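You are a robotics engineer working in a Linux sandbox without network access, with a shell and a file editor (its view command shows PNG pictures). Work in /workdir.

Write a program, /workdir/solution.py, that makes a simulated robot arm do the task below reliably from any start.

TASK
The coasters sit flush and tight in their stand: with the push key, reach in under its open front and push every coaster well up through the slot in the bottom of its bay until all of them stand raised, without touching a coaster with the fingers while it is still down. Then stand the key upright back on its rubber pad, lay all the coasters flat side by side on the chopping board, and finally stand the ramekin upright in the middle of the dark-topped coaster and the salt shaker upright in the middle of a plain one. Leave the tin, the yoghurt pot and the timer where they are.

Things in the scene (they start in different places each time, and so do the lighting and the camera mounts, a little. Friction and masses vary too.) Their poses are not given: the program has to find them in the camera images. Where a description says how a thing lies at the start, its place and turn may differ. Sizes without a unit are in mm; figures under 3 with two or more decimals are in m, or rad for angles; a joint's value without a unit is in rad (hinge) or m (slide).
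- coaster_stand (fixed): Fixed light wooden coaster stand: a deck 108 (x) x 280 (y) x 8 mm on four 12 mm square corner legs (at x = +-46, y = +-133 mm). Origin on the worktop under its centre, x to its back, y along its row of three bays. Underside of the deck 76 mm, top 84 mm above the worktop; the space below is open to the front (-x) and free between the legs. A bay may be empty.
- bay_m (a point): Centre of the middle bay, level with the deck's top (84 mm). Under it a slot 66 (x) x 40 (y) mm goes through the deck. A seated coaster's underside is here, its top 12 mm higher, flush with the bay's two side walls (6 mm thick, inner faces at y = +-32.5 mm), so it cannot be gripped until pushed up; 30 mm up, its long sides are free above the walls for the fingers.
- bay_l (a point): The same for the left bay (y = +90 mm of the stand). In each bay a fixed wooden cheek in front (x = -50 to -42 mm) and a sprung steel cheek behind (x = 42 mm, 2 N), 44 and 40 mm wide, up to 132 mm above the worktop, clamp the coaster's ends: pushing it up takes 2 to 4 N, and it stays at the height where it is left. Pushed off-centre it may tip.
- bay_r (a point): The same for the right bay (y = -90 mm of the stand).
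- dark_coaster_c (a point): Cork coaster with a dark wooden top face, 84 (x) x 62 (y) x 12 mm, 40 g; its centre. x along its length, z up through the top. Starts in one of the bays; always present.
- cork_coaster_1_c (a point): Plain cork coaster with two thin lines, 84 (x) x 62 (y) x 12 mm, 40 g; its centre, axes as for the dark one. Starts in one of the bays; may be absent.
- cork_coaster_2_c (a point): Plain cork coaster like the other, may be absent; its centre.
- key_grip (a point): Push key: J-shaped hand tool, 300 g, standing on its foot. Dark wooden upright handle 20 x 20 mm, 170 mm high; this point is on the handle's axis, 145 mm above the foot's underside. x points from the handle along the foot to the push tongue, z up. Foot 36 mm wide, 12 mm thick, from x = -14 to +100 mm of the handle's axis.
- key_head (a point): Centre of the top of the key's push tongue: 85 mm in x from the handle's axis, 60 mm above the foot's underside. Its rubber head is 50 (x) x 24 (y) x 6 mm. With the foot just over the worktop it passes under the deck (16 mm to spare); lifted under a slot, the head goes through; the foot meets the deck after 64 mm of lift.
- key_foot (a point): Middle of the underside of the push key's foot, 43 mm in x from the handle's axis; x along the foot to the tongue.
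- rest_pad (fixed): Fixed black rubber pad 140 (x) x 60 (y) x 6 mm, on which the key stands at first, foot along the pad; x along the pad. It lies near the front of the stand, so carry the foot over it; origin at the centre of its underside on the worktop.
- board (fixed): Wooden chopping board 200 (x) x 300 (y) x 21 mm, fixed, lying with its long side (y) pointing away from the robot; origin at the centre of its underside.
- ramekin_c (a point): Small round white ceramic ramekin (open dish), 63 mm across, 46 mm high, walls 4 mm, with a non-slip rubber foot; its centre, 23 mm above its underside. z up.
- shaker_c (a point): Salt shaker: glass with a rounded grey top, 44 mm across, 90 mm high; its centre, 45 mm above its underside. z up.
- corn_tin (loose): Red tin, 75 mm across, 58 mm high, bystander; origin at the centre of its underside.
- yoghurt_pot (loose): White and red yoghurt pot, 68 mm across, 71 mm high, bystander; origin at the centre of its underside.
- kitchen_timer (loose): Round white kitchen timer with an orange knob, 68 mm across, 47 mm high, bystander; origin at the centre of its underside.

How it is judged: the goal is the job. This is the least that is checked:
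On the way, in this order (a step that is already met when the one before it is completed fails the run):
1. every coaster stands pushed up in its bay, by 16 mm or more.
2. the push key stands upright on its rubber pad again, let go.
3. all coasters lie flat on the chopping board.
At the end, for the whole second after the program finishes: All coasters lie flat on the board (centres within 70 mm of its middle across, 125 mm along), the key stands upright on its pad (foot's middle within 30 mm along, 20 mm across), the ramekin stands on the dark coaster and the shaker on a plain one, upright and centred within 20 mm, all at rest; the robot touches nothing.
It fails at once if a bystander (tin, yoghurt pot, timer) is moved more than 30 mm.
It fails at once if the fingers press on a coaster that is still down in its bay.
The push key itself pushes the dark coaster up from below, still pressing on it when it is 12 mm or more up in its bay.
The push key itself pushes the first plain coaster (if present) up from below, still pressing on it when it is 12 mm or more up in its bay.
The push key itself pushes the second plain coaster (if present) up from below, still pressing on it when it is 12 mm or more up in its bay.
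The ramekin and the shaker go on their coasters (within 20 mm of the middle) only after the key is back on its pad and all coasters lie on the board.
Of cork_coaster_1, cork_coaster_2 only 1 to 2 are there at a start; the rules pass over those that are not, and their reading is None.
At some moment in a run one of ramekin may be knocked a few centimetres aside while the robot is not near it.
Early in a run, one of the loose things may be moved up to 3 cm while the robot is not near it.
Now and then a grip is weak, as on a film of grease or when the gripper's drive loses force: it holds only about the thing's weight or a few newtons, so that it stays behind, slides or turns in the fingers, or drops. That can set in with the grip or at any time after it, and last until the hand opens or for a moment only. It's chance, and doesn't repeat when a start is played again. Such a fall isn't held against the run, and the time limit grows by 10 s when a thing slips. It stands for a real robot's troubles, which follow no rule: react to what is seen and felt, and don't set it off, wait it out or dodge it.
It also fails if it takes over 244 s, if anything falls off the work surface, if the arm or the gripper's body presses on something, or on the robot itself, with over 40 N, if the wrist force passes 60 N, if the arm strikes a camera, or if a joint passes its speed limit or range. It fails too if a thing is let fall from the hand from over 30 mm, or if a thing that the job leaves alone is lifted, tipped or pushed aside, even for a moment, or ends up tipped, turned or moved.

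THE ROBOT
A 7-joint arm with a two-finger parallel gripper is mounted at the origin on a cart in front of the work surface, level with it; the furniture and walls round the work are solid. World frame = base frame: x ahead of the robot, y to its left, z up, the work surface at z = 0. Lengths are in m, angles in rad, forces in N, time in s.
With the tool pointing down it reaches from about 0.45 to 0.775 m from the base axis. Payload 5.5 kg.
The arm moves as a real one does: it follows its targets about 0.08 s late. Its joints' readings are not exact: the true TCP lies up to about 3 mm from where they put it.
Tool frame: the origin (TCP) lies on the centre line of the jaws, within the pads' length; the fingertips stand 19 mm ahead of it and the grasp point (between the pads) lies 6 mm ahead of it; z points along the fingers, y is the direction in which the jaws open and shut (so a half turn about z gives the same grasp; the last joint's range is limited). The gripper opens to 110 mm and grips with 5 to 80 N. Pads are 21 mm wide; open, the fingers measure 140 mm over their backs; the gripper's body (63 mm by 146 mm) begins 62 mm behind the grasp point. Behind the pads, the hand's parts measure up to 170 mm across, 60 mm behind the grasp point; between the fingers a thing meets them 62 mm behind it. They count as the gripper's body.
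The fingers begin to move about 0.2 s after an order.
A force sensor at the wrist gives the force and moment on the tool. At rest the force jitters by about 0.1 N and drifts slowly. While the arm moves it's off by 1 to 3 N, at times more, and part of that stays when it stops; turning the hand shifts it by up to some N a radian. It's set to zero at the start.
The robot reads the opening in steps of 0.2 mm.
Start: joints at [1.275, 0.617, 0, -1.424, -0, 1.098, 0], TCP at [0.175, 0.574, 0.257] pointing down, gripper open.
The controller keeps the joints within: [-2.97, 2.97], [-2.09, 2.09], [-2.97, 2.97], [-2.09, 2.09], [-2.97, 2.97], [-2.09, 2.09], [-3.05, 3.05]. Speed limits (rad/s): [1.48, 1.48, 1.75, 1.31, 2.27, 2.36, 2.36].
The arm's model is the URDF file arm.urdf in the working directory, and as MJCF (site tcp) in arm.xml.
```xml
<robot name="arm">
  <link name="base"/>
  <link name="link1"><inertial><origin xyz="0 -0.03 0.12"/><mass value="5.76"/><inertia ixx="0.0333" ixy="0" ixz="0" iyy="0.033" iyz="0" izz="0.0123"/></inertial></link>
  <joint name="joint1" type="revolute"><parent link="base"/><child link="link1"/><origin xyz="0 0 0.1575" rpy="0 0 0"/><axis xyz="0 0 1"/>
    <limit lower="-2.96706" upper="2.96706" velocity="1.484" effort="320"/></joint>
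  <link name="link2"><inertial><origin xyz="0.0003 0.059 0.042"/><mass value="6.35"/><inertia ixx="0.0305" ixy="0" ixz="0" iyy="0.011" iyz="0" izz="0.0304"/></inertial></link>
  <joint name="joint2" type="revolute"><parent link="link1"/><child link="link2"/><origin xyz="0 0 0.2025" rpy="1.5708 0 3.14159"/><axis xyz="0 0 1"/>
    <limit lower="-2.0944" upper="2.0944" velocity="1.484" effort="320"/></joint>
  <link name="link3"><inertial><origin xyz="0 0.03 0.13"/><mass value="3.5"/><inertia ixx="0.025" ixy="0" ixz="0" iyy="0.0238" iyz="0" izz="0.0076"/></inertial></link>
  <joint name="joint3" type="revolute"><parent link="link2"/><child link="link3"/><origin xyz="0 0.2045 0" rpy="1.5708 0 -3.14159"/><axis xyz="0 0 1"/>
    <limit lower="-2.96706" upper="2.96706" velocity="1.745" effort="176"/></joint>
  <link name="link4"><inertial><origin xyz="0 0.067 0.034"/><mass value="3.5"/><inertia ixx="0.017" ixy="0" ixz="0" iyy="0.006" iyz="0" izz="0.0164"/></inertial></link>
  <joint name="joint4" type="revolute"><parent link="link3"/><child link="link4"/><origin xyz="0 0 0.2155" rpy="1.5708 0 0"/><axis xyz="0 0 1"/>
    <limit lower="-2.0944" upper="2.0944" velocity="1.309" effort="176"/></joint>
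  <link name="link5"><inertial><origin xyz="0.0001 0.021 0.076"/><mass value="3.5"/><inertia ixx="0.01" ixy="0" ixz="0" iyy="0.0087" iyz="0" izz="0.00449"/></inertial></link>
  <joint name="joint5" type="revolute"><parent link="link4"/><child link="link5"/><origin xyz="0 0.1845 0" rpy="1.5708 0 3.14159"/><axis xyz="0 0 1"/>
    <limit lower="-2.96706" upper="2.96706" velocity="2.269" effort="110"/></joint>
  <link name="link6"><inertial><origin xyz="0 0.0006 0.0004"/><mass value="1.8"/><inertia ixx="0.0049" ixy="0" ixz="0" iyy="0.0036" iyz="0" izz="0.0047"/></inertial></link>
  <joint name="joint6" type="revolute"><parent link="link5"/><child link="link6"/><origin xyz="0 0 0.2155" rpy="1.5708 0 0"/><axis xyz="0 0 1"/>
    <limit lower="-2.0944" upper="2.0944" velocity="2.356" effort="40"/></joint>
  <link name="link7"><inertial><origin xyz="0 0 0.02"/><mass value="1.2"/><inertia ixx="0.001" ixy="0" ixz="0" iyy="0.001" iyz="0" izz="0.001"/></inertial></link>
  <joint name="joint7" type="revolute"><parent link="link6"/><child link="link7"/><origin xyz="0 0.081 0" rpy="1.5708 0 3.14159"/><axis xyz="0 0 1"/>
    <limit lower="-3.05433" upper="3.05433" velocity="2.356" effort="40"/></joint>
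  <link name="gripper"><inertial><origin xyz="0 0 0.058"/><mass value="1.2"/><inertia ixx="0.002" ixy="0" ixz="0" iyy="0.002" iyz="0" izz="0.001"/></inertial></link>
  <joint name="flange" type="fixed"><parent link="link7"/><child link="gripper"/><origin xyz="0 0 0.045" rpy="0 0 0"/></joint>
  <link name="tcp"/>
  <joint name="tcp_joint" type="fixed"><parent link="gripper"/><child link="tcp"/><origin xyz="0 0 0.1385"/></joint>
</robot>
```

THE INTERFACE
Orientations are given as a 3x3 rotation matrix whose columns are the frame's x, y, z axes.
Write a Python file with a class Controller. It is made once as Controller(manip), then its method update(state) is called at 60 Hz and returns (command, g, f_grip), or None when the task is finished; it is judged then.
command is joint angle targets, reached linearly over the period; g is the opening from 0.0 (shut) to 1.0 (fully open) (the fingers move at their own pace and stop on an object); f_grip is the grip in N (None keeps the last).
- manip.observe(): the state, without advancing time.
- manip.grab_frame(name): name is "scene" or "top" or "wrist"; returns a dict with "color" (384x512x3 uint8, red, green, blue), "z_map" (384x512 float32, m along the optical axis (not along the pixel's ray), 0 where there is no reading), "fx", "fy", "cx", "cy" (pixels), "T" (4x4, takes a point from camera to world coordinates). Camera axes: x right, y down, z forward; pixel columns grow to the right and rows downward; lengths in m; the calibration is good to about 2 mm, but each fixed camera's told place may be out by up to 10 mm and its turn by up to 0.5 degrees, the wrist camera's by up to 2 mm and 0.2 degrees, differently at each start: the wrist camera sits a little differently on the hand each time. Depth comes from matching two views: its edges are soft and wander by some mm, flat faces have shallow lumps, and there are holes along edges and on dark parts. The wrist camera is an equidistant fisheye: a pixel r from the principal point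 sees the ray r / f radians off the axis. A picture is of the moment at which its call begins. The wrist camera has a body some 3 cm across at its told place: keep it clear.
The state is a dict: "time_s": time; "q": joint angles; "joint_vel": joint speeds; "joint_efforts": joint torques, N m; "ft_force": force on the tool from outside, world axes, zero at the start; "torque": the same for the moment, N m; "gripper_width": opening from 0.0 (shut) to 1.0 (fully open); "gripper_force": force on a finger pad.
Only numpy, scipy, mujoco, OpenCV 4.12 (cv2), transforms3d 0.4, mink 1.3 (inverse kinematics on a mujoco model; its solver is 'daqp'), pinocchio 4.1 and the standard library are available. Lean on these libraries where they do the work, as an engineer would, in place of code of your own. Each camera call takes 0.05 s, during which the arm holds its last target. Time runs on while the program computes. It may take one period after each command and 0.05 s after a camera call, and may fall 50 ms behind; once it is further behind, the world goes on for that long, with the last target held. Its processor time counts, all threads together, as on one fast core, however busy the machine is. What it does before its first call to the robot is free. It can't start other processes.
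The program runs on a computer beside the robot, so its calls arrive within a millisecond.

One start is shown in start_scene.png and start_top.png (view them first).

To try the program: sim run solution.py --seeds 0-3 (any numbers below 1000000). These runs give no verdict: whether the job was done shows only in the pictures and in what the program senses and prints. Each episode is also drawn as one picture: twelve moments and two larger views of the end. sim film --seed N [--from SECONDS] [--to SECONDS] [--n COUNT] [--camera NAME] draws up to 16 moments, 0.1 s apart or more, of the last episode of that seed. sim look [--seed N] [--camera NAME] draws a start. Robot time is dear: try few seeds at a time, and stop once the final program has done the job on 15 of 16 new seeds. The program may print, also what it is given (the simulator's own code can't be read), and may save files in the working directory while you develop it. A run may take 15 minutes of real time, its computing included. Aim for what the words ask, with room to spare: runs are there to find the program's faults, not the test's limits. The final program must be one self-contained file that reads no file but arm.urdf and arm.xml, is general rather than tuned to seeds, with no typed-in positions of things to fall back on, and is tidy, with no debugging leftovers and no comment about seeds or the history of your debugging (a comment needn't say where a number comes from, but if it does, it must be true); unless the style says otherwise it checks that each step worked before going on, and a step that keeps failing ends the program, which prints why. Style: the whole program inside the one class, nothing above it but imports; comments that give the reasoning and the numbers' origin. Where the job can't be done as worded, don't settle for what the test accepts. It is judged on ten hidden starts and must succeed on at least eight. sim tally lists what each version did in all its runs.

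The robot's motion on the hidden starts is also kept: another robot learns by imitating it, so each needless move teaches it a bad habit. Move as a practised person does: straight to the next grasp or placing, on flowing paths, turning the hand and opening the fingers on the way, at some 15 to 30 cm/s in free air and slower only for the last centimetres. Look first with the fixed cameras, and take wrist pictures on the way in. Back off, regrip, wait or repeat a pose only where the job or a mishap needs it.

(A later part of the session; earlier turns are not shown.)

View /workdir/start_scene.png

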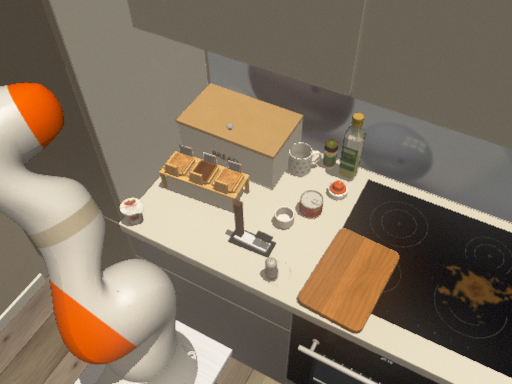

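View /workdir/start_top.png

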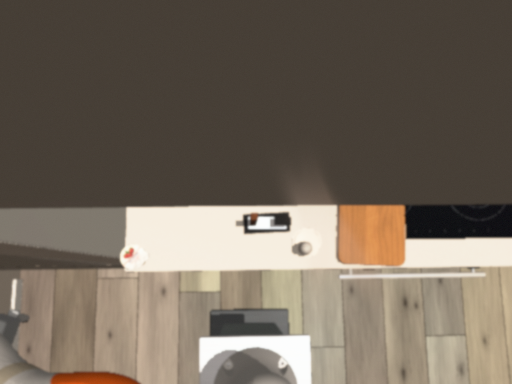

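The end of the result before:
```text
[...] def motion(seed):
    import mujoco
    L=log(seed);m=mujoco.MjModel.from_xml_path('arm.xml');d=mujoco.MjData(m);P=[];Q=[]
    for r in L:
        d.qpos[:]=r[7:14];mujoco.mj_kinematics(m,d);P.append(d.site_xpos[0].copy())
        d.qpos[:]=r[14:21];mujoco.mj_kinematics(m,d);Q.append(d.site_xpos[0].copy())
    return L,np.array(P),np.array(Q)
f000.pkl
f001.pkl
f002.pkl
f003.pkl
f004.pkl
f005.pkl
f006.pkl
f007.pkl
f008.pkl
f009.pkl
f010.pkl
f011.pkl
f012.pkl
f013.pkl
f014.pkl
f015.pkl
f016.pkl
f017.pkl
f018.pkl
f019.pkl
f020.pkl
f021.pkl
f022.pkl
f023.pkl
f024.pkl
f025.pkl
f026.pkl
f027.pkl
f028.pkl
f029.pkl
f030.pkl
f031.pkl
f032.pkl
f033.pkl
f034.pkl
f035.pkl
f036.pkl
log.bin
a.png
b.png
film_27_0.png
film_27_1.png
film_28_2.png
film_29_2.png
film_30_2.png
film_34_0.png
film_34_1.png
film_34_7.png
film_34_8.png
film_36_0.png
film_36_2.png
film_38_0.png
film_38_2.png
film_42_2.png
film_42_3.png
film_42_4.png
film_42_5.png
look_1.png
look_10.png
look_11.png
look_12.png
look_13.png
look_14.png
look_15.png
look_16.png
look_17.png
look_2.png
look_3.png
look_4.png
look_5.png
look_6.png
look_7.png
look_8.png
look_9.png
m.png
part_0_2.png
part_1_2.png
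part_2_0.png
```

```bash
cd /workdir && sed -n 298,455p solution.py
```

```bash
cd /workdir && sed -n 696,1130p solution.py
```

```bash
cd /workdir && sed -n 1130,1460p solution.py
```

```bash
cd /workdir && sed -n 1460,1730p solution.py
```

View /workdir/pics/film_42_3.png

```text
        there stays on its foot. The guesses lead round the stand's legs and its right end."""
        obstacles = self.obstacles(skip=("key",), margin=0.018)
        obstacles["worktop"] = self.worktop(self.level + self.PAD_TOP, margin=0.005)
        obstacles["deck"][-1] = 0.005

        def via(x, y, z=0.0):
            key = self.stand @ self.frame(x, y, self.SKIM + z)
            return self.pose_of(key @ np.linalg.inv(grasp))

        ends = [self.inside(self.stand, p[:3]) for p in (start, goal)]
        inward = abs(ends[1][0] + self.KEY_HEAD[0]) < 0.02 and abs(ends[1][1]) < 0.12
        bay = ends[1 if inward else 0][1]
        guesses = [[], [via(-0.19, bay)], [via(-0.19, bay + 0.03, 0.1), via(-0.19, bay)]]
        if max(e[0] for e in ends) > 0:
            guesses += [[via(0.08, -0.2, z), via(-0.19, -0.18, z), via(-0.19, bay)]
                        for z in (0.0, 0.1)]
        guesses = [g if inward else g[::-1] for g in guesses]
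        return self.route(start, goal, self.body(0.02, self.key_parts(grasp)), obstacles, guesses,
                          keep_low=True)

    def take_key(self, at_handle):
        grasp = self.key_grasp(self.key_lean)
        self.opening = 0.055
        if not at_handle:
            hover = self.backed(self.key_pose(self.upright(self.key), grasp), 0.08)
            yield from self.travel(hover)
        expected = self.key
        view = yield from self.look_for(self.find_key, "the key")
        if not self.anchored:
            self.anchor(view, (self.key - expected)[:2, 3])
        grip = self.key_pose(self.upright(self.key), grasp)
        self.approach(grip, 0.0 if at_handle else 0.045)
        yield from self.close(self.KEY_FORCE, 0.020, self.refresh)
        # Closing squares the handle to the jaws; the rest of the grasp is measured.
        seen = np.linalg.inv(self.hand()) @ self.key
        grasp[[0, 2], 3] = (seen @ [0, 0, self.KEY_GRIP, 1])[[0, 2]] - self.KEY_GRIP * grasp[[0, 2], 2]
        self.key_in_hand = self.measure_key_in_hand(self.look("wrist"), grasp)
        if self.key_in_hand is None:
            raise self.Mishap("it is not seen between the fingers")
        self.can_regrip = self.key_has_footing

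    def key_has_footing(self):
        """Whether the key could be stood down here: not beyond the counter's edge, nor high up."""
        foot = self.frame(*self.sent[-1]) @ self.key_in_hand @ [self.KEY_MIDDLE, 0, 0, 1]
        return foot[0] > self.edge + 0.035 and foot[2] < 0.065

    def lift_key(self):
        """Queues the lift from standing to skimming height, upright."""
        key = self.upright(self.frame(*self.end) @ self.key_in_hand)
        key[2, 3] = self.level + self.SKIM
        self.go(self.key_pose(key, self.key_in_hand), self.SLOW)

    def push_all(self):
        self.lift_key()
        first = True
        for coaster in self.bays_to_push():
            low, _ = self.push_poses(coaster, self.key_in_hand)
            if first:
                self.follow(self.checked(self.key_route(self.end, low, self.key_in_hand)), self.BRISK)
                # A key that stays behind in a slippery grip feels much the same, so look.
                for _ in range(16):
                    yield from self.tick()
                self.check_key(self.look("wrist"))
                first = False
            else:
                self.go(low, self.BRISK)
            yield from self.run_out(self.EASED)
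            self.check_key((yield from self.look_for(self.refine_stand, "the stand")))
            low, high = self.push_poses(coaster, self.key_in_hand)
            self.go(low, self.SLOW)
            self.go(self.raised(low, 0.008), 0.05)    # into the slot
            self.go(high, 0.09)
            yield from self.arrive()
            view = self.look("wrist")
            self.check_key(view)
            self.inspect_bay(view, coaster)
            if not coaster.up:
                raise self.Mishap(f"the {coaster.name} has not come up")
            self.say(f"{coaster.name} is up by {1000 * coaster.rise:.0f} mm")
            self.go(self.raised(low, 0.012), 0.12)
            self.go(low, self.SLOW)

    def check_key(self, view):
        """Raises a mishap if the key has slid or turned in the fingers."""
        now = self.measure_key_in_hand(view, self.key_in_hand)
        if now is None:
            raise self.Mishap("it has left the fingers")
        head = np.r_[self.KEY_HEAD, 1]
        moved = np.linalg.norm((now - self.key_in_hand) @ head)
        if moved > 0.004:
            self.key_in_hand = now
            raise self.Mishap(f"it has slipped by {1000 * moved:.0f} mm")

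    def return_key(self):
        home = self.pad_pose(self.key_in_hand)
        self.follow(self.checked(self.key_route(self.end, home, self.key_in_hand)), self.BRISK)
        yield from self.run_out(self.EASED)
        self.check_key(self.look("wrist"))
        yield from self.set_down(self.raised(home, self.PAD_TOP - self.SKIM))
        self.key, self.key_in_hand = self.frame(*self.end) @ self.key_in_hand, None
        yield from self.release(0.055)
        self.go(self.backed(self.end, 0.055), self.BRISK)
        yield from self.run_out(self.EASED)
        yield from self.look_for(self.find_key, "the key")
        off = self.inside(self.pad, (self.key @ [self.KEY_MIDDLE, 0, 0, 1])[:3])
        if abs(off[0]) > 0.018 or abs(off[1]) > 0.012 or self.key[2, 2] < np.cos(0.07):
            raise self.Mishap("it does not stand well on its pad")
        self.key_is_home = True
        self.say("key is back on its pad")

    def put_key_down(self):
        """After a mishap: stands the key on whatever is under it and opens the hand.
        Returns whether the fingers are still round the handle."""
        yield from self.halt()
        grasp, self.key_in_hand = self.key_in_hand, None
        holding = self.opening == 0 and 0.016 < self.width() < 0.030
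        if grasp is not None:
            seen = self.measure_key_in_hand(self.look("wrist"), grasp) if holding else None
            grasp = grasp if seen is None else seen
            self.key = self.upright(self.frame(*self.end) @ grasp)
            self.key[2, 3] = self.level + self.PAD_TOP * self.key_over_pad()
            if holding:
                yield from self.set_down(self.key_pose(self.key, grasp))
        gripped = self.opening == 0
        yield from self.release(0.055)
        if gripped and not holding:
            self.go(self.raised(self.end, 0.05), self.BRISK)
            yield from self.arrive()
            yield from self.look_for(self.find_key, "the key")
        return holding

    def key_over_pad(self):
        sole = np.array(list(product(np.linspace(-0.014, 0.1, 8), (-0.018, 0.018), [0])))
        under = self.inside(self.pad, sole @ self.key[:3, :3].T + self.key[:3, 3])
        return np.any(np.all(np.abs(under[:, :2]) < [0.07, 0.03], axis=1))

    # ------------------------------------------------------------------ coasters

    def lay_coaster(self, coaster):
        for _ in range(2):
            expected, hold = coaster.frame, self.choose_coaster_hold(coaster)
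            self.opening = hold.opening
            yield from self.travel(self.raised(self.coaster_grip(coaster, hold), 0.05))
            yield from self.look_for(lambda view: self.find_coaster(view, coaster), f"the {coaster.name}", coaster)
            if np.abs(coaster.frame - expected)[:3, 3].max() < 0.012:
                break
        if coaster.in_bay and not coaster.up:
            raise self.Mishap("it has gone down again")
        grip = self.coaster_grip(coaster, hold)
        self.approach(grip, 0.025, upward=True)

        # The jaws square the coaster to themselves, so a roll of the hand is not passed on.
        grasp = np.linalg.inv(self.coaster_hand(hold, roll=0.0))
        discs = [[x, y, 0, 0.021, 0.006] for x in (-0.024, 0.024) for y in (-0.012, 0.012)]
        body = self.body(hold.width + 0.008, self.parts(grasp, discs))
        clear = self.stand[2, 3] + self.CHEEK_TOP + 0.014 - coaster.frame[2, 3]
        out = self.raised(grip, max(clear, 0.02) if coaster.in_bay else 0.03)
```

```text

    def seek(self, subject):
        """Looks for what has fallen or been knocked away: from where the hand is, then over the
        place that the scene camera suggests, then all round where it was last known."""
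        last = subject.frame[:2, 3].copy()
        spots = [None, "hint", (0, 0), (0, -0.1), (0.11, 0), (0, 0.11), (-0.09, 0), (0, -0.2), (0, 0.22)]
        for spot in spots[int(np.linalg.norm(last - self.end[:2]) > 0.13):]:
            if spot is None:
                yield from self.arrive()
            else:
                target = self.hint(subject) if spot == "hint" else last + spot
                if target is None:
                    continue
                yield from self.travel(self.viewpoint(target))
                subject.frame = self.frame(*target, subject.frame[2, 3], self.heading(subject.frame))
            view = self.look("wrist")
            for other in [*self.things.values(), *self.coasters]:
                if other.lost:
                    other.lost = not (self.find_coaster if other.kind == "coaster" else self.find_thing)(view, other)
            if not subject.lost:
                return
        raise self.Stuck(f"cannot find the {subject.name}")

    def viewpoint(self, target):
        """A pose with room round it from which the wrist camera has a place in the middle of its view."""
        poses = np.array([self.pose_of(self.frame(*target, 0.03, self.end[3] + turn, lean) @ self.frame(-0.02, 0, distance))
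                          for turn, lean, distance in product(np.radians(np.arange(-180, 180, 30)),
                                                              np.radians([0, -15, 15]), (0.2, 0.17, 0.14))])
        costs = (3 * self.lack(poses, self.body(self.opening), self.obstacles()) - 8 * poses[:, 2]
                 + 0.3 * np.abs(poses[:, 3] - self.end[3]) + np.abs(poses[:, 4]))
        return poses[np.argmin(costs)]

    # ================================================================== moving

    @staticmethod
    def frame(x=0.0, y=0.0, z=0.0, yaw=0.0, lean=0.0, roll=0.0):
        frame = np.eye(4)
        frame[:3, :3] = Rotation.from_euler("ZXY", [yaw, roll, lean]).as_matrix()
        frame[:3, 3] = x, y, z
        return frame

    @staticmethod
    def pose_of(frame):
        """Yaw is counted within a half turn of the arm's plane, as the last joint's range is."""
        yaw, roll, lean = Rotation.from_matrix(frame[:3, :3]).as_euler("ZXY")
        bearing = np.arctan2(frame[1, 3], frame[0, 3])
        return np.r_[frame[:3, 3], bearing + (yaw - bearing + np.pi) % (2 * np.pi) - np.pi, lean, roll]

    @staticmethod
    def inside(frame, points):
        return (points - frame[:3, 3]) @ frame[:3, :3]

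    @staticmethod
    def heading(frame):
        return np.arctan2(frame[1, 0], frame[0, 0])

    def upright(self, frame):
        return self.frame(*frame[:3, 3], self.heading(frame))

    @staticmethod
    def raised(pose, height):
        return pose + [0, 0, height, 0, 0, 0]

    def backed(self, pose, distance):
        return pose + np.r_[distance * self.frame(*pose)[:3, 2], 0, 0, 0]

    def wrist_of(self, poses):
        """The wrist's centre and the hand's rotation for many poses."""
        turn = Rotation.from_euler("ZXY", poses[:, [3, 5, 4]]).as_matrix()
        return poses[:, :3] + self.WRIST * turn[:, :, 2], turn

    def hand(self):
        """The hand's frame by the joint readings."""
        arm = mink.Configuration(self.arm.model, self.state["q"])
        return arm.get_transform_frame_to_world("tcp", "site").as_matrix() @ self.TOOL

    def width(self):
        return self.state["gripper_width"] * self.STROKE

    def joints_for(self, pose):
        before = self.arm.q
        self.reach_task.set_target(mink.SE3.from_matrix(self.frame(*pose) @ self.TOOL))
        for _ in range(2):
            step = mink.solve_ik(self.arm, [self.reach_task, self.elbow_task], 1.0, "daqp",
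                                 damping=1e-7, limits=self.limits)
            self.arm.integrate_inplace(step, 1.0)
        step = self.arm.q - before
        self.arm.update(before + step / max(1.0, np.max(np.abs(step) * self.RATE / self.JOINT_SPEED) / 0.85))
        return self.arm.q

    def follow(self, path, speed):
        """Queues a path at the given speed, slower where the hand or the elbow has much to turn."""
        path = np.vstack([self.end, path])
        steps = np.diff(path, axis=0)
        spans = np.maximum(np.linalg.norm(steps[:, :3], axis=1) / speed,
                           np.linalg.norm(steps[:, 3:] * [1, 2, 2], axis=1) / self.TURN)
        length = np.linalg.norm(self.wrist_of(path)[0] - [0, 0, self.SHOULDER], axis=1)
        elbow = np.arccos(np.clip((length ** 2 - self.UPPER_ARM ** 2 - self.FOREARM ** 2)
                                  / (2 * self.UPPER_ARM * self.FOREARM), -1, 1))
        spans = np.maximum(spans, np.abs(np.diff(elbow)) / (0.7 * self.JOINT_SPEED[3]))
        times = np.r_[0, np.cumsum(spans + 1e-9)]
        ticks = np.linspace(0, times[-1], int(np.ceil(times[-1] * self.RATE)) + 1)[1:]
        self.queue.extend(np.column_stack([np.interp(ticks, times, column) for column in path.T]))
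        self.end = path[-1]

    def go(self, pose, speed):
        self.follow([pose], speed)

    def approach(self, pose, distance, upward=False):
        """Lines up `distance` short of a pose and goes in straight, slowly at the last."""
        short = self.raised if upward else self.backed
        if distance:
            self.go(short(pose, distance), self.BRISK)
            self.go(short(pose, 0.012), 0.12)
        self.go(pose, self.SLOW)

    def travel(self, goal):
        """Empty-handed move to a pose above the next target."""
        if np.linalg.norm(goal[:3] - self.end[:3]) < 0.03:
            yield from self.glide([goal])
        else:
            body = self.body(max(self.opening, self.width()))
            yield from self.glide(self.checked(self.free_route(self.end, goal, body, self.obstacles())))

    def glide(self, path):
        """Follows a path through free air, eases off and starts down. Returns while the hand
        sinks slowly: the moment for a picture, from which the last centimetres flow on."""
        left = np.linalg.norm(np.array(path)[:, :3] - path[-1][:3], axis=1)
        self.follow(path, np.interp(left, (0, 0.05), (self.BRISK, self.FAST)))
        self.go(self.raised(self.end, -0.009), self.SLOW)
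        yield from self.run_out(4)

    def tick(self, guard=True):
        """One control period, watching for a bump and for a thing leaving the fingers."""
        yield
        force = np.linalg.norm(self.state["ft_force"])
        if guard and force > self.BUMP:
            self.freeze()
            raise self.Mishap(f"the hand met something ({force:.0f} N)")
        if self.held_width is None:
            return
        if self.width() < self.held_width - 0.010:
            raise self.Mishap("it has slipped out of the fingers")
        if self.state["gripper_force"] < 0.6 * self.squeeze and self.can_regrip and self.can_regrip():
            raise self.Mishap(f"the grip has weakened to {self.state['gripper_force']:.0f} N")

    def halt(self):
        """Drops the rest of the way and comes smoothly to a stop."""
        self.held_width = self.can_regrip = None
        self.queue.clear()
        self.end = self.recent[-1]
        yield from self.arrive(guard=False)

    def freeze(self):
        """Stops at once where the arm really is, which is the target of LAG ticks ago."""
        self.queue.clear()
        self.end = self.sent[0]
        self.recent[:] = self.end

    def run_out(self, extra=0):
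        """Waits until `extra` ticks after the queue is used up; the smoothed hand is still under way."""
        while self.queue:
            yield from self.tick()
        for _ in range(extra):
            yield from self.tick()

    def arrive(self, guard=True, within=2e-4):
        while self.queue or np.abs(self.sent[-1] - self.end).max() > within:
            yield from self.tick(guard)

    def set_down(self, pose):
        """Lowers the held thing to `pose`, or until the wrist feels it stand on something.
        It stops a millimetre short, for pressing that far into the support would take 30 N."""
        self.can_regrip = None
        if self.end[2] - pose[2] > 0.012:
            self.go(self.raised(pose, 0.012), 0.12)
        self.go(self.raised(pose, 0.001), 0.045)
        hanging = np.median(self.forces, axis=0)[2]
        while self.queue or np.abs(self.sent[-1] - self.end).max() > 2e-4:
            yield from self.tick(guard=False)
            # The reading is off by up to 3 N in motion, so contact needs clearly more.
            if self.state["ft_force"][2] - hanging > 6.0:
                self.freeze()
                self.go(self.raised(self.end, 0.0005), self.SLOW)
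                break

    def close(self, force, width, meanwhile):
        """Ends an approach by gripping a thing of known width. The fingers take 0.2 s to start,
        so they are told just before arrival; `meanwhile` is worked out as they move."""
        yield from self.arrive(within=0.001)
        self.opening, self.squeeze = 0.0, force
        start = self.state["time_s"]
        yield from self.arrive()
        result = meanwhile()
        widths = deque(maxlen=5)
        while self.state["time_s"] < start + 1.5:
            yield from self.tick(guard=False)
            widths.append(self.width())
            if self.state["time_s"] > start + 0.3 and len(widths) == 5 and np.ptp(widths) < 3e-4:
                break
        if abs(self.width() - width) > 0.010:
            raise self.Mishap(f"the fingers closed to {1000 * self.width():.0f} mm")
        self.held_width = self.width()
        return result

    def release(self, opening):
        self.held_width = self.can_regrip = None
        enough = min(self.width() + 0.006, opening - 0.001)
        self.opening = opening
        for _ in range(self.RATE):
            yield from self.tick(guard=False)
            if self.width() > enough:
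                return
        raise self.Stuck("the fingers do not open")

    # ================================================================== keeping clear
    # An obstacle is an upright box with rounded vertical edges:
    #   (x, y, yaw, half x, half y, bottom, top, edge radius, margin wanted).
    # A part of the moving body is an upright cylinder grown by a ball:
    #   (X, Y, Z in the hand frame, cylinder radius, half height, ball radius).

    def block(self, frame, box, margin, radius=0.0):
        x, y, z = (frame @ [*box[:3], 1])[:3]
        return np.array([x, y, self.heading(frame), box[3], box[4], z - box[5], z + box[5], radius, margin])

    @staticmethod
    def span(xs, ys, zs, margin):
        return np.array([np.mean(xs), np.mean(ys), 0, np.ptp(xs) / 2, np.ptp(ys) / 2, *zs, 0, margin])

    def worktop(self, top, margin):
        return self.span((0, 2), (-2, 2), (-1, top), margin)

    def obstacles(self, skip=(), margin=0.025):
        found = dict(self.room, worktop=self.worktop(self.level, margin))
        found["board"] = self.block(self.board, [0, 0, 0, 0.1, 0.15, self.BOARD_TOP], 0.6 * margin)
        found["deck"] = self.block(self.stand, [0, 0, 0.104, 0.054, 0.14, 0.028], 0.005)
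        found["rack"] = self.block(self.stand, [0.003, 0, 0.112, 0.057, 0.14, 0.020], margin)
        found |= {f"leg {i}": self.block(self.stand, leg, margin) for i, leg in enumerate(self.stand_boxes()[1:5])}
        if "key" not in skip:
            corners = np.array(list(product((-1, 1), repeat=3)))
            for i, box in enumerate(self.KEY_BOXES[[0, 2]]):
                ends = self.inside(self.upright(self.key),
                                   (box[:3] + corners * box[3:]) @ self.key[:3, :3].T + self.key[:3, 3])
                ends = np.vstack([ends, ends[0] * [1, 1, 0]])
                box = np.r_[ends.max(0) + ends.min(0), np.ptp(ends, axis=0)] / 2
                found[f"key {i}"] = self.block(self.upright(self.key), box, margin)
        for name, thing in self.things.items():
            radius, half = self.spread(thing), max(thing.radius, abs(thing.frame[2, 2]) * thing.height / 2)
            half = thing.height / 2 if thing.frame[2, 2] > 0.99 else half
            found[name] = self.block(self.frame(*self.middle(thing)), [0, 0, 0, radius, radius, half], margin, radius)
        for coaster in self.coasters:
            if coaster.frame is not None:
                half = self.COASTER / 2 + [0, 0, np.abs(coaster.frame[2, :2]) @ self.COASTER[:2] / 2]
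                found[coaster.name] = self.block(coaster.frame, [0, 0, 0, *half], 0.6 * margin)
        return {name: block for name, block in found.items() if name not in skip}

    def close_obstacles(self, subject):
        """For the last centimetres, where the wrist camera has measured what is near: the stand
        in its details, and small margins to what the fingers have to work beside."""
        found = self.obstacles(skip=(subject.name, "deck", "rack"), margin=0.014)
        for name in found.keys() & {"worktop", "board", *(c.name for c in self.coasters)}:
            found[name][-1] = 0.0015 if name in ("worktop", "board") else 0.003
        margin = 0.004 if subject.kind == "coaster" else 0.012
        return found | {f"stand {i}": self.block(self.stand, box, margin) for i, box in enumerate(self.stand_boxes())}

    def stand_boxes(self):
        """The deck, the legs, and each bay's side walls, front cheek and back cheek with its post."""
        boxes = [[0, 0, 0.08, 0.054, 0.14, 0.004]]
        boxes += [[x, y, 0.038, 0.006, 0.006, 0.038] for x in (-0.046, 0.046) for y in (-0.133, 0.133)]
        for bay in self.BAYS:
            boxes += [[0, bay, 0.090, 0.042, 0.0385, 0.006], [-0.046, bay, 0.108, 0.004, 0.022, 0.024],
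                      [0.049, bay, 0.108, 0.007, 0.024, 0.024]]
        return np.array(boxes)

    @staticmethod
    def parts(grasp, cylinders):
        """A held thing's cylinders (x, y, z, radius, half height) as parts of the body."""
        return [[*(grasp @ [*c[:3], 1])[:3], c[3], c[4], 0] for c in cylinders]

    def key_parts(self, grasp):
        foot = [[x, 0, 0.006, 0.021, 0.006] for x in (0.002, 0.029, 0.057, 0.084)]
        head = [[x, 0, 0.045, 0.015, 0.015] for x in (0.072, 0.098)]
        return self.parts(grasp, foot + head + [[0, 0, 0.085, 0.012, 0.085]])

    def body(self, opening, load=()):
        """Fingers, gripper body, wrist camera, flange and wrist, with what is held."""
        fingers = [[0, side * (opening / 2 + 0.007), z, 0, 0, r]
                   for side in (-1, 1) for z, r in ((-0.009, 0.010), (0.012, 0.012), (0.036, 0.015))]
        palm = [[0, y, z, 0.030, 0.008, 0.007] for y in (-0.042, 0, 0.042) for z in (0.069, 0.115)]
        rest = [[-0.0, 0, 0.18, 0, 0, 0.058], [0.075, 0.017, 0.118, 0, 0, 0.024],
                [0, 0, self.WRIST, 0, 0, 0.078]]
        return np.array(fingers + palm + rest + list(load))

    def gaps(self, poses, body, blocks):
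        """Clearance of each pose from each obstacle, then from the arm's own limits."""
        wrist, turn = self.wrist_of(poses)
        points = poses[:, None, :3] + body[:, :3] @ turn.transpose(0, 2, 1)

        # With the elbow up in the arm's plane, the forearm follows from the wrist's place.
        out, rise = np.hypot(wrist[:, 0], wrist[:, 1]), wrist[:, 2] - self.SHOULDER
        length, bearing = np.hypot(out, rise), np.arctan2(wrist[:, 1], wrist[:, 0])
        slope = np.arccos(np.clip((length ** 2 + self.FOREARM ** 2 - self.UPPER_ARM ** 2)
                                  / (2 * length * self.FOREARM), -1, 1)) - np.arctan2(rise, out)
        back = np.c_[-np.cos(slope) * np.cos(bearing), -np.cos(slope) * np.sin(bearing), np.sin(slope)]
        right = np.c_[np.sin(bearing), -np.cos(bearing), 0 * bearing]    # the side it bulges to
        arm = np.stack([wrist + 0.07 * back, wrist + 0.14 * back, wrist + 0.06 * right], axis=1)
        points = np.concatenate([points, arm], axis=1).astype(np.float32)
        sizes = np.vstack([body[:, 3:], [[0, 0, 0.068], [0, 0, 0.068], [0, 0, 0.052]]])

        x, y, yaw, half_x, half_y, bottom, top, edge = blocks.T[:8].astype(np.float32)
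        radius, half_height, ball = sizes.T[:, :, None].astype(np.float32)
        dx, dy, z = points[..., :1] - x, points[..., 1:2] - y, points[..., 2:]
        u = np.abs(dx * np.cos(yaw) + dy * np.sin(yaw)) - (half_x - edge)
        v = np.abs(dy * np.cos(yaw) - dx * np.sin(yaw)) - (half_y - edge)
        gap = self.corner_distance(self.corner_distance(u, v) - (edge + radius),
                                   np.maximum(bottom - z, z - top) - half_height) - ball
        twist = 0.1 * (2.8 - np.abs(poses[:, 3] - bearing))
        return np.c_[gap.min(axis=1), np.minimum(length - self.FOLDED, 0.79 - length), twist]

    @staticmethod
    def corner_distance(u, v):
        """Signed distance from a corner, given those from its two faces."""
        return np.sqrt(np.maximum(u, 0) ** 2 + np.maximum(v, 0) ** 2) + np.minimum(np.maximum(u, v), 0)

    @staticmethod
    def margins(blocks):
        return np.r_[blocks[:, 8], 0.014, 0.01]

    def lack(self, poses, body, obstacles):
        """The share of a margin that each pose uses up, at worst: 0 has room, 1 touches."""
        blocks = np.array(list(obstacles.values()))
        return np.maximum(1 - self.gaps(poses, body, blocks) / self.margins(blocks), 0).max(axis=1)

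    def lack_on_way_in(self, poses, height, body, obstacles):
        return np.maximum(self.lack(poses, body, obstacles), self.lack(self.raised(poses, height), body, obstacles))

    def free_route(self, start, goal, body, obstacles):
        """An arch from one hover to the next; failing that, higher or nearer the robot."""
        middle = (start + goal) / 2
        guesses = [[], [self.raised(middle, 0.08)], [middle * [0.8, 0.8, 1, 1, 1, 1] + [0, 0, 0.1, 0, 0, 0]]]
        return self.route(start, goal, body, obstacles, guesses, keep_low=False)

    def route(self, start, goal, body, obstacles, guesses, keep_low):
        """Short, smooth spline that keeps its margins, bent from the first guess that works."""
        blocks = np.array(list(obstacles.values()))
        margins = self.margins(blocks)
        # The ends may lie inside a margin; near them no more room is asked than they have.
        ends = self.gaps(np.array([start, goal]), body, blocks)
        scale = np.array([1, 1, 2.0 if keep_low else 1, 0.08])
        count = self.basis.shape[1]
        distance = np.linalg.norm((goal - start)[:4] * scale)

        def wanted(samples):
            along = np.linspace(0, distance, samples)[:, None]
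            return np.minimum(margins, np.minimum(ends[0] + 0.3 * along, ends[1] + 0.3 * along[::-1]))

        # Length and bending are linear in the control points. Free moves leave and arrive
        # as if continuing the vertical lift before them and the descent after them.
        first, second = np.diff(np.eye(count), axis=0), np.diff(np.eye(count), 2, axis=0)
        shape = np.kron(np.vstack([first, 1.5 * second]), np.diag(scale))
        aim = np.zeros(len(shape))
        if not keep_low:
            aim[2], aim[4 * (count - 2) + 2] = 0.12 * min(distance, 0.3), -0.12 * min(distance, 0.3)
        need, weight = wanted(len(self.basis)), 0.12 / margins

        def controls(free):
            points = np.linspace(start, goal, count)
            points[1:-1, :4] = free.reshape(-1, 4)
            return points

        def shortfall(poses):
            gaps = self.gaps(poses.reshape(-1, 6), body, blocks).reshape(-1, *need.shape)
            return weight * np.maximum(need - gaps, 0)

        def residuals(free):
            points = controls(free)
            return np.r_[shape @ points[:, :4].ravel() - aim, shortfall(self.basis @ points).ravel()]

        def jacobian(free):
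            nudges = 2e-4 * np.eye(5, 6, -1)[:, None]
            values = shortfall(self.basis @ controls(free) + nudges)
            slopes = np.einsum("dtm,tk->tmkd", (values[1:] - values[0]) / 2e-4, self.basis[:, 1:-1])
            return np.vstack([shape[:, 4:-4], slopes.reshape(-1, len(free))])

        best = None
        for vias in guesses:
            line = np.array([start, *vias, goal])[:, :4]
            along = np.r_[0, np.cumsum(np.linalg.norm(np.diff(line, axis=0) * scale, axis=1) + 1e-9)]
            at = np.linspace(0, along[-1], count)[1:-1]
            free = np.column_stack([np.interp(at, along, column) for column in line.T]).ravel()
            fit = least_squares(residuals, free, jacobian, method="lm", max_nfev=30, ftol=3e-3,
                                x_scale=np.tile(1 / scale, count - 2))
            path = self.fine_basis @ controls(fit.x)
            gaps = self.gaps(path, body, blocks)
            found = SimpleNamespace(path=path, cost=fit.cost, lack=((wanted(len(path)) - gaps) / margins).max(),
                                    clear=np.all(gaps > np.minimum(0.3 * margins, ends.min(0) - 0.002)))
            if best is None or (not found.clear, found.cost) < (not best.clear, best.cost):
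                best = found
            if best.clear and best.lack < 0.25:
                break
        return best

    def checked(self, route):
        if not route.clear:
            raise self.Mishap("there is no clear way")
        return route.path

    # ================================================================== seeing

    def look(self, camera):
        """Takes a picture and turns it into world points."""
        shot = self.manip.grab_frame(camera)
        view = SimpleNamespace(wrist=camera == "wrist", color=shot["color"], f=(shot["fx"], shot["fy"]),
                               centre=(shot["cx"], shot["cy"]))
        view.frame = shot["T"] if view.wrist else self.scene_fix @ shot["T"]
        depth = cv2.medianBlur(shot["z_map"], 3)
        if camera not in self.rays:
            rows, columns = np.indices(depth.shape)
            xy = (np.dstack([columns, rows]) - view.centre) / view.f
            if view.wrist:
                angle = np.linalg.norm(xy, axis=2, keepdims=True) + 1e-9
                xy = xy * np.tan(angle) / angle
            self.rays[camera] = np.dstack([xy, np.ones(depth.shape)]).astype(np.float32)
        local = self.rays[camera] * depth[..., None]
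        view.xyz = cv2.transform(local, view.frame[:3])
        view.hidden = np.zeros(depth.shape, bool)
        if view.wrist:
            view.hand = self.hand()
            x, y, z = cv2.split(cv2.transform(local, (np.linalg.inv(view.hand) @ view.frame)[:3]))
            beside = np.abs(y) - self.width() / 2
            own = (z > 0.05) | ((z > -self.TIP - 0.003) & (np.abs(x) < 0.02) & (beside > -0.0035) & (beside < 0.03))
            own = cv2.morphologyEx((own & (depth > 0)).astype(np.uint8), cv2.MORPH_OPEN, np.ones((3, 3)))
            view.hidden = cv2.dilate(own, np.ones((9, 9))) > 0
        # Soft depth edges string points out between near and far; they show as steep slopes.
        steep = cv2.morphologyEx(depth, cv2.MORPH_GRADIENT, np.ones((3, 3))) > 9 * depth / view.f[0]
```

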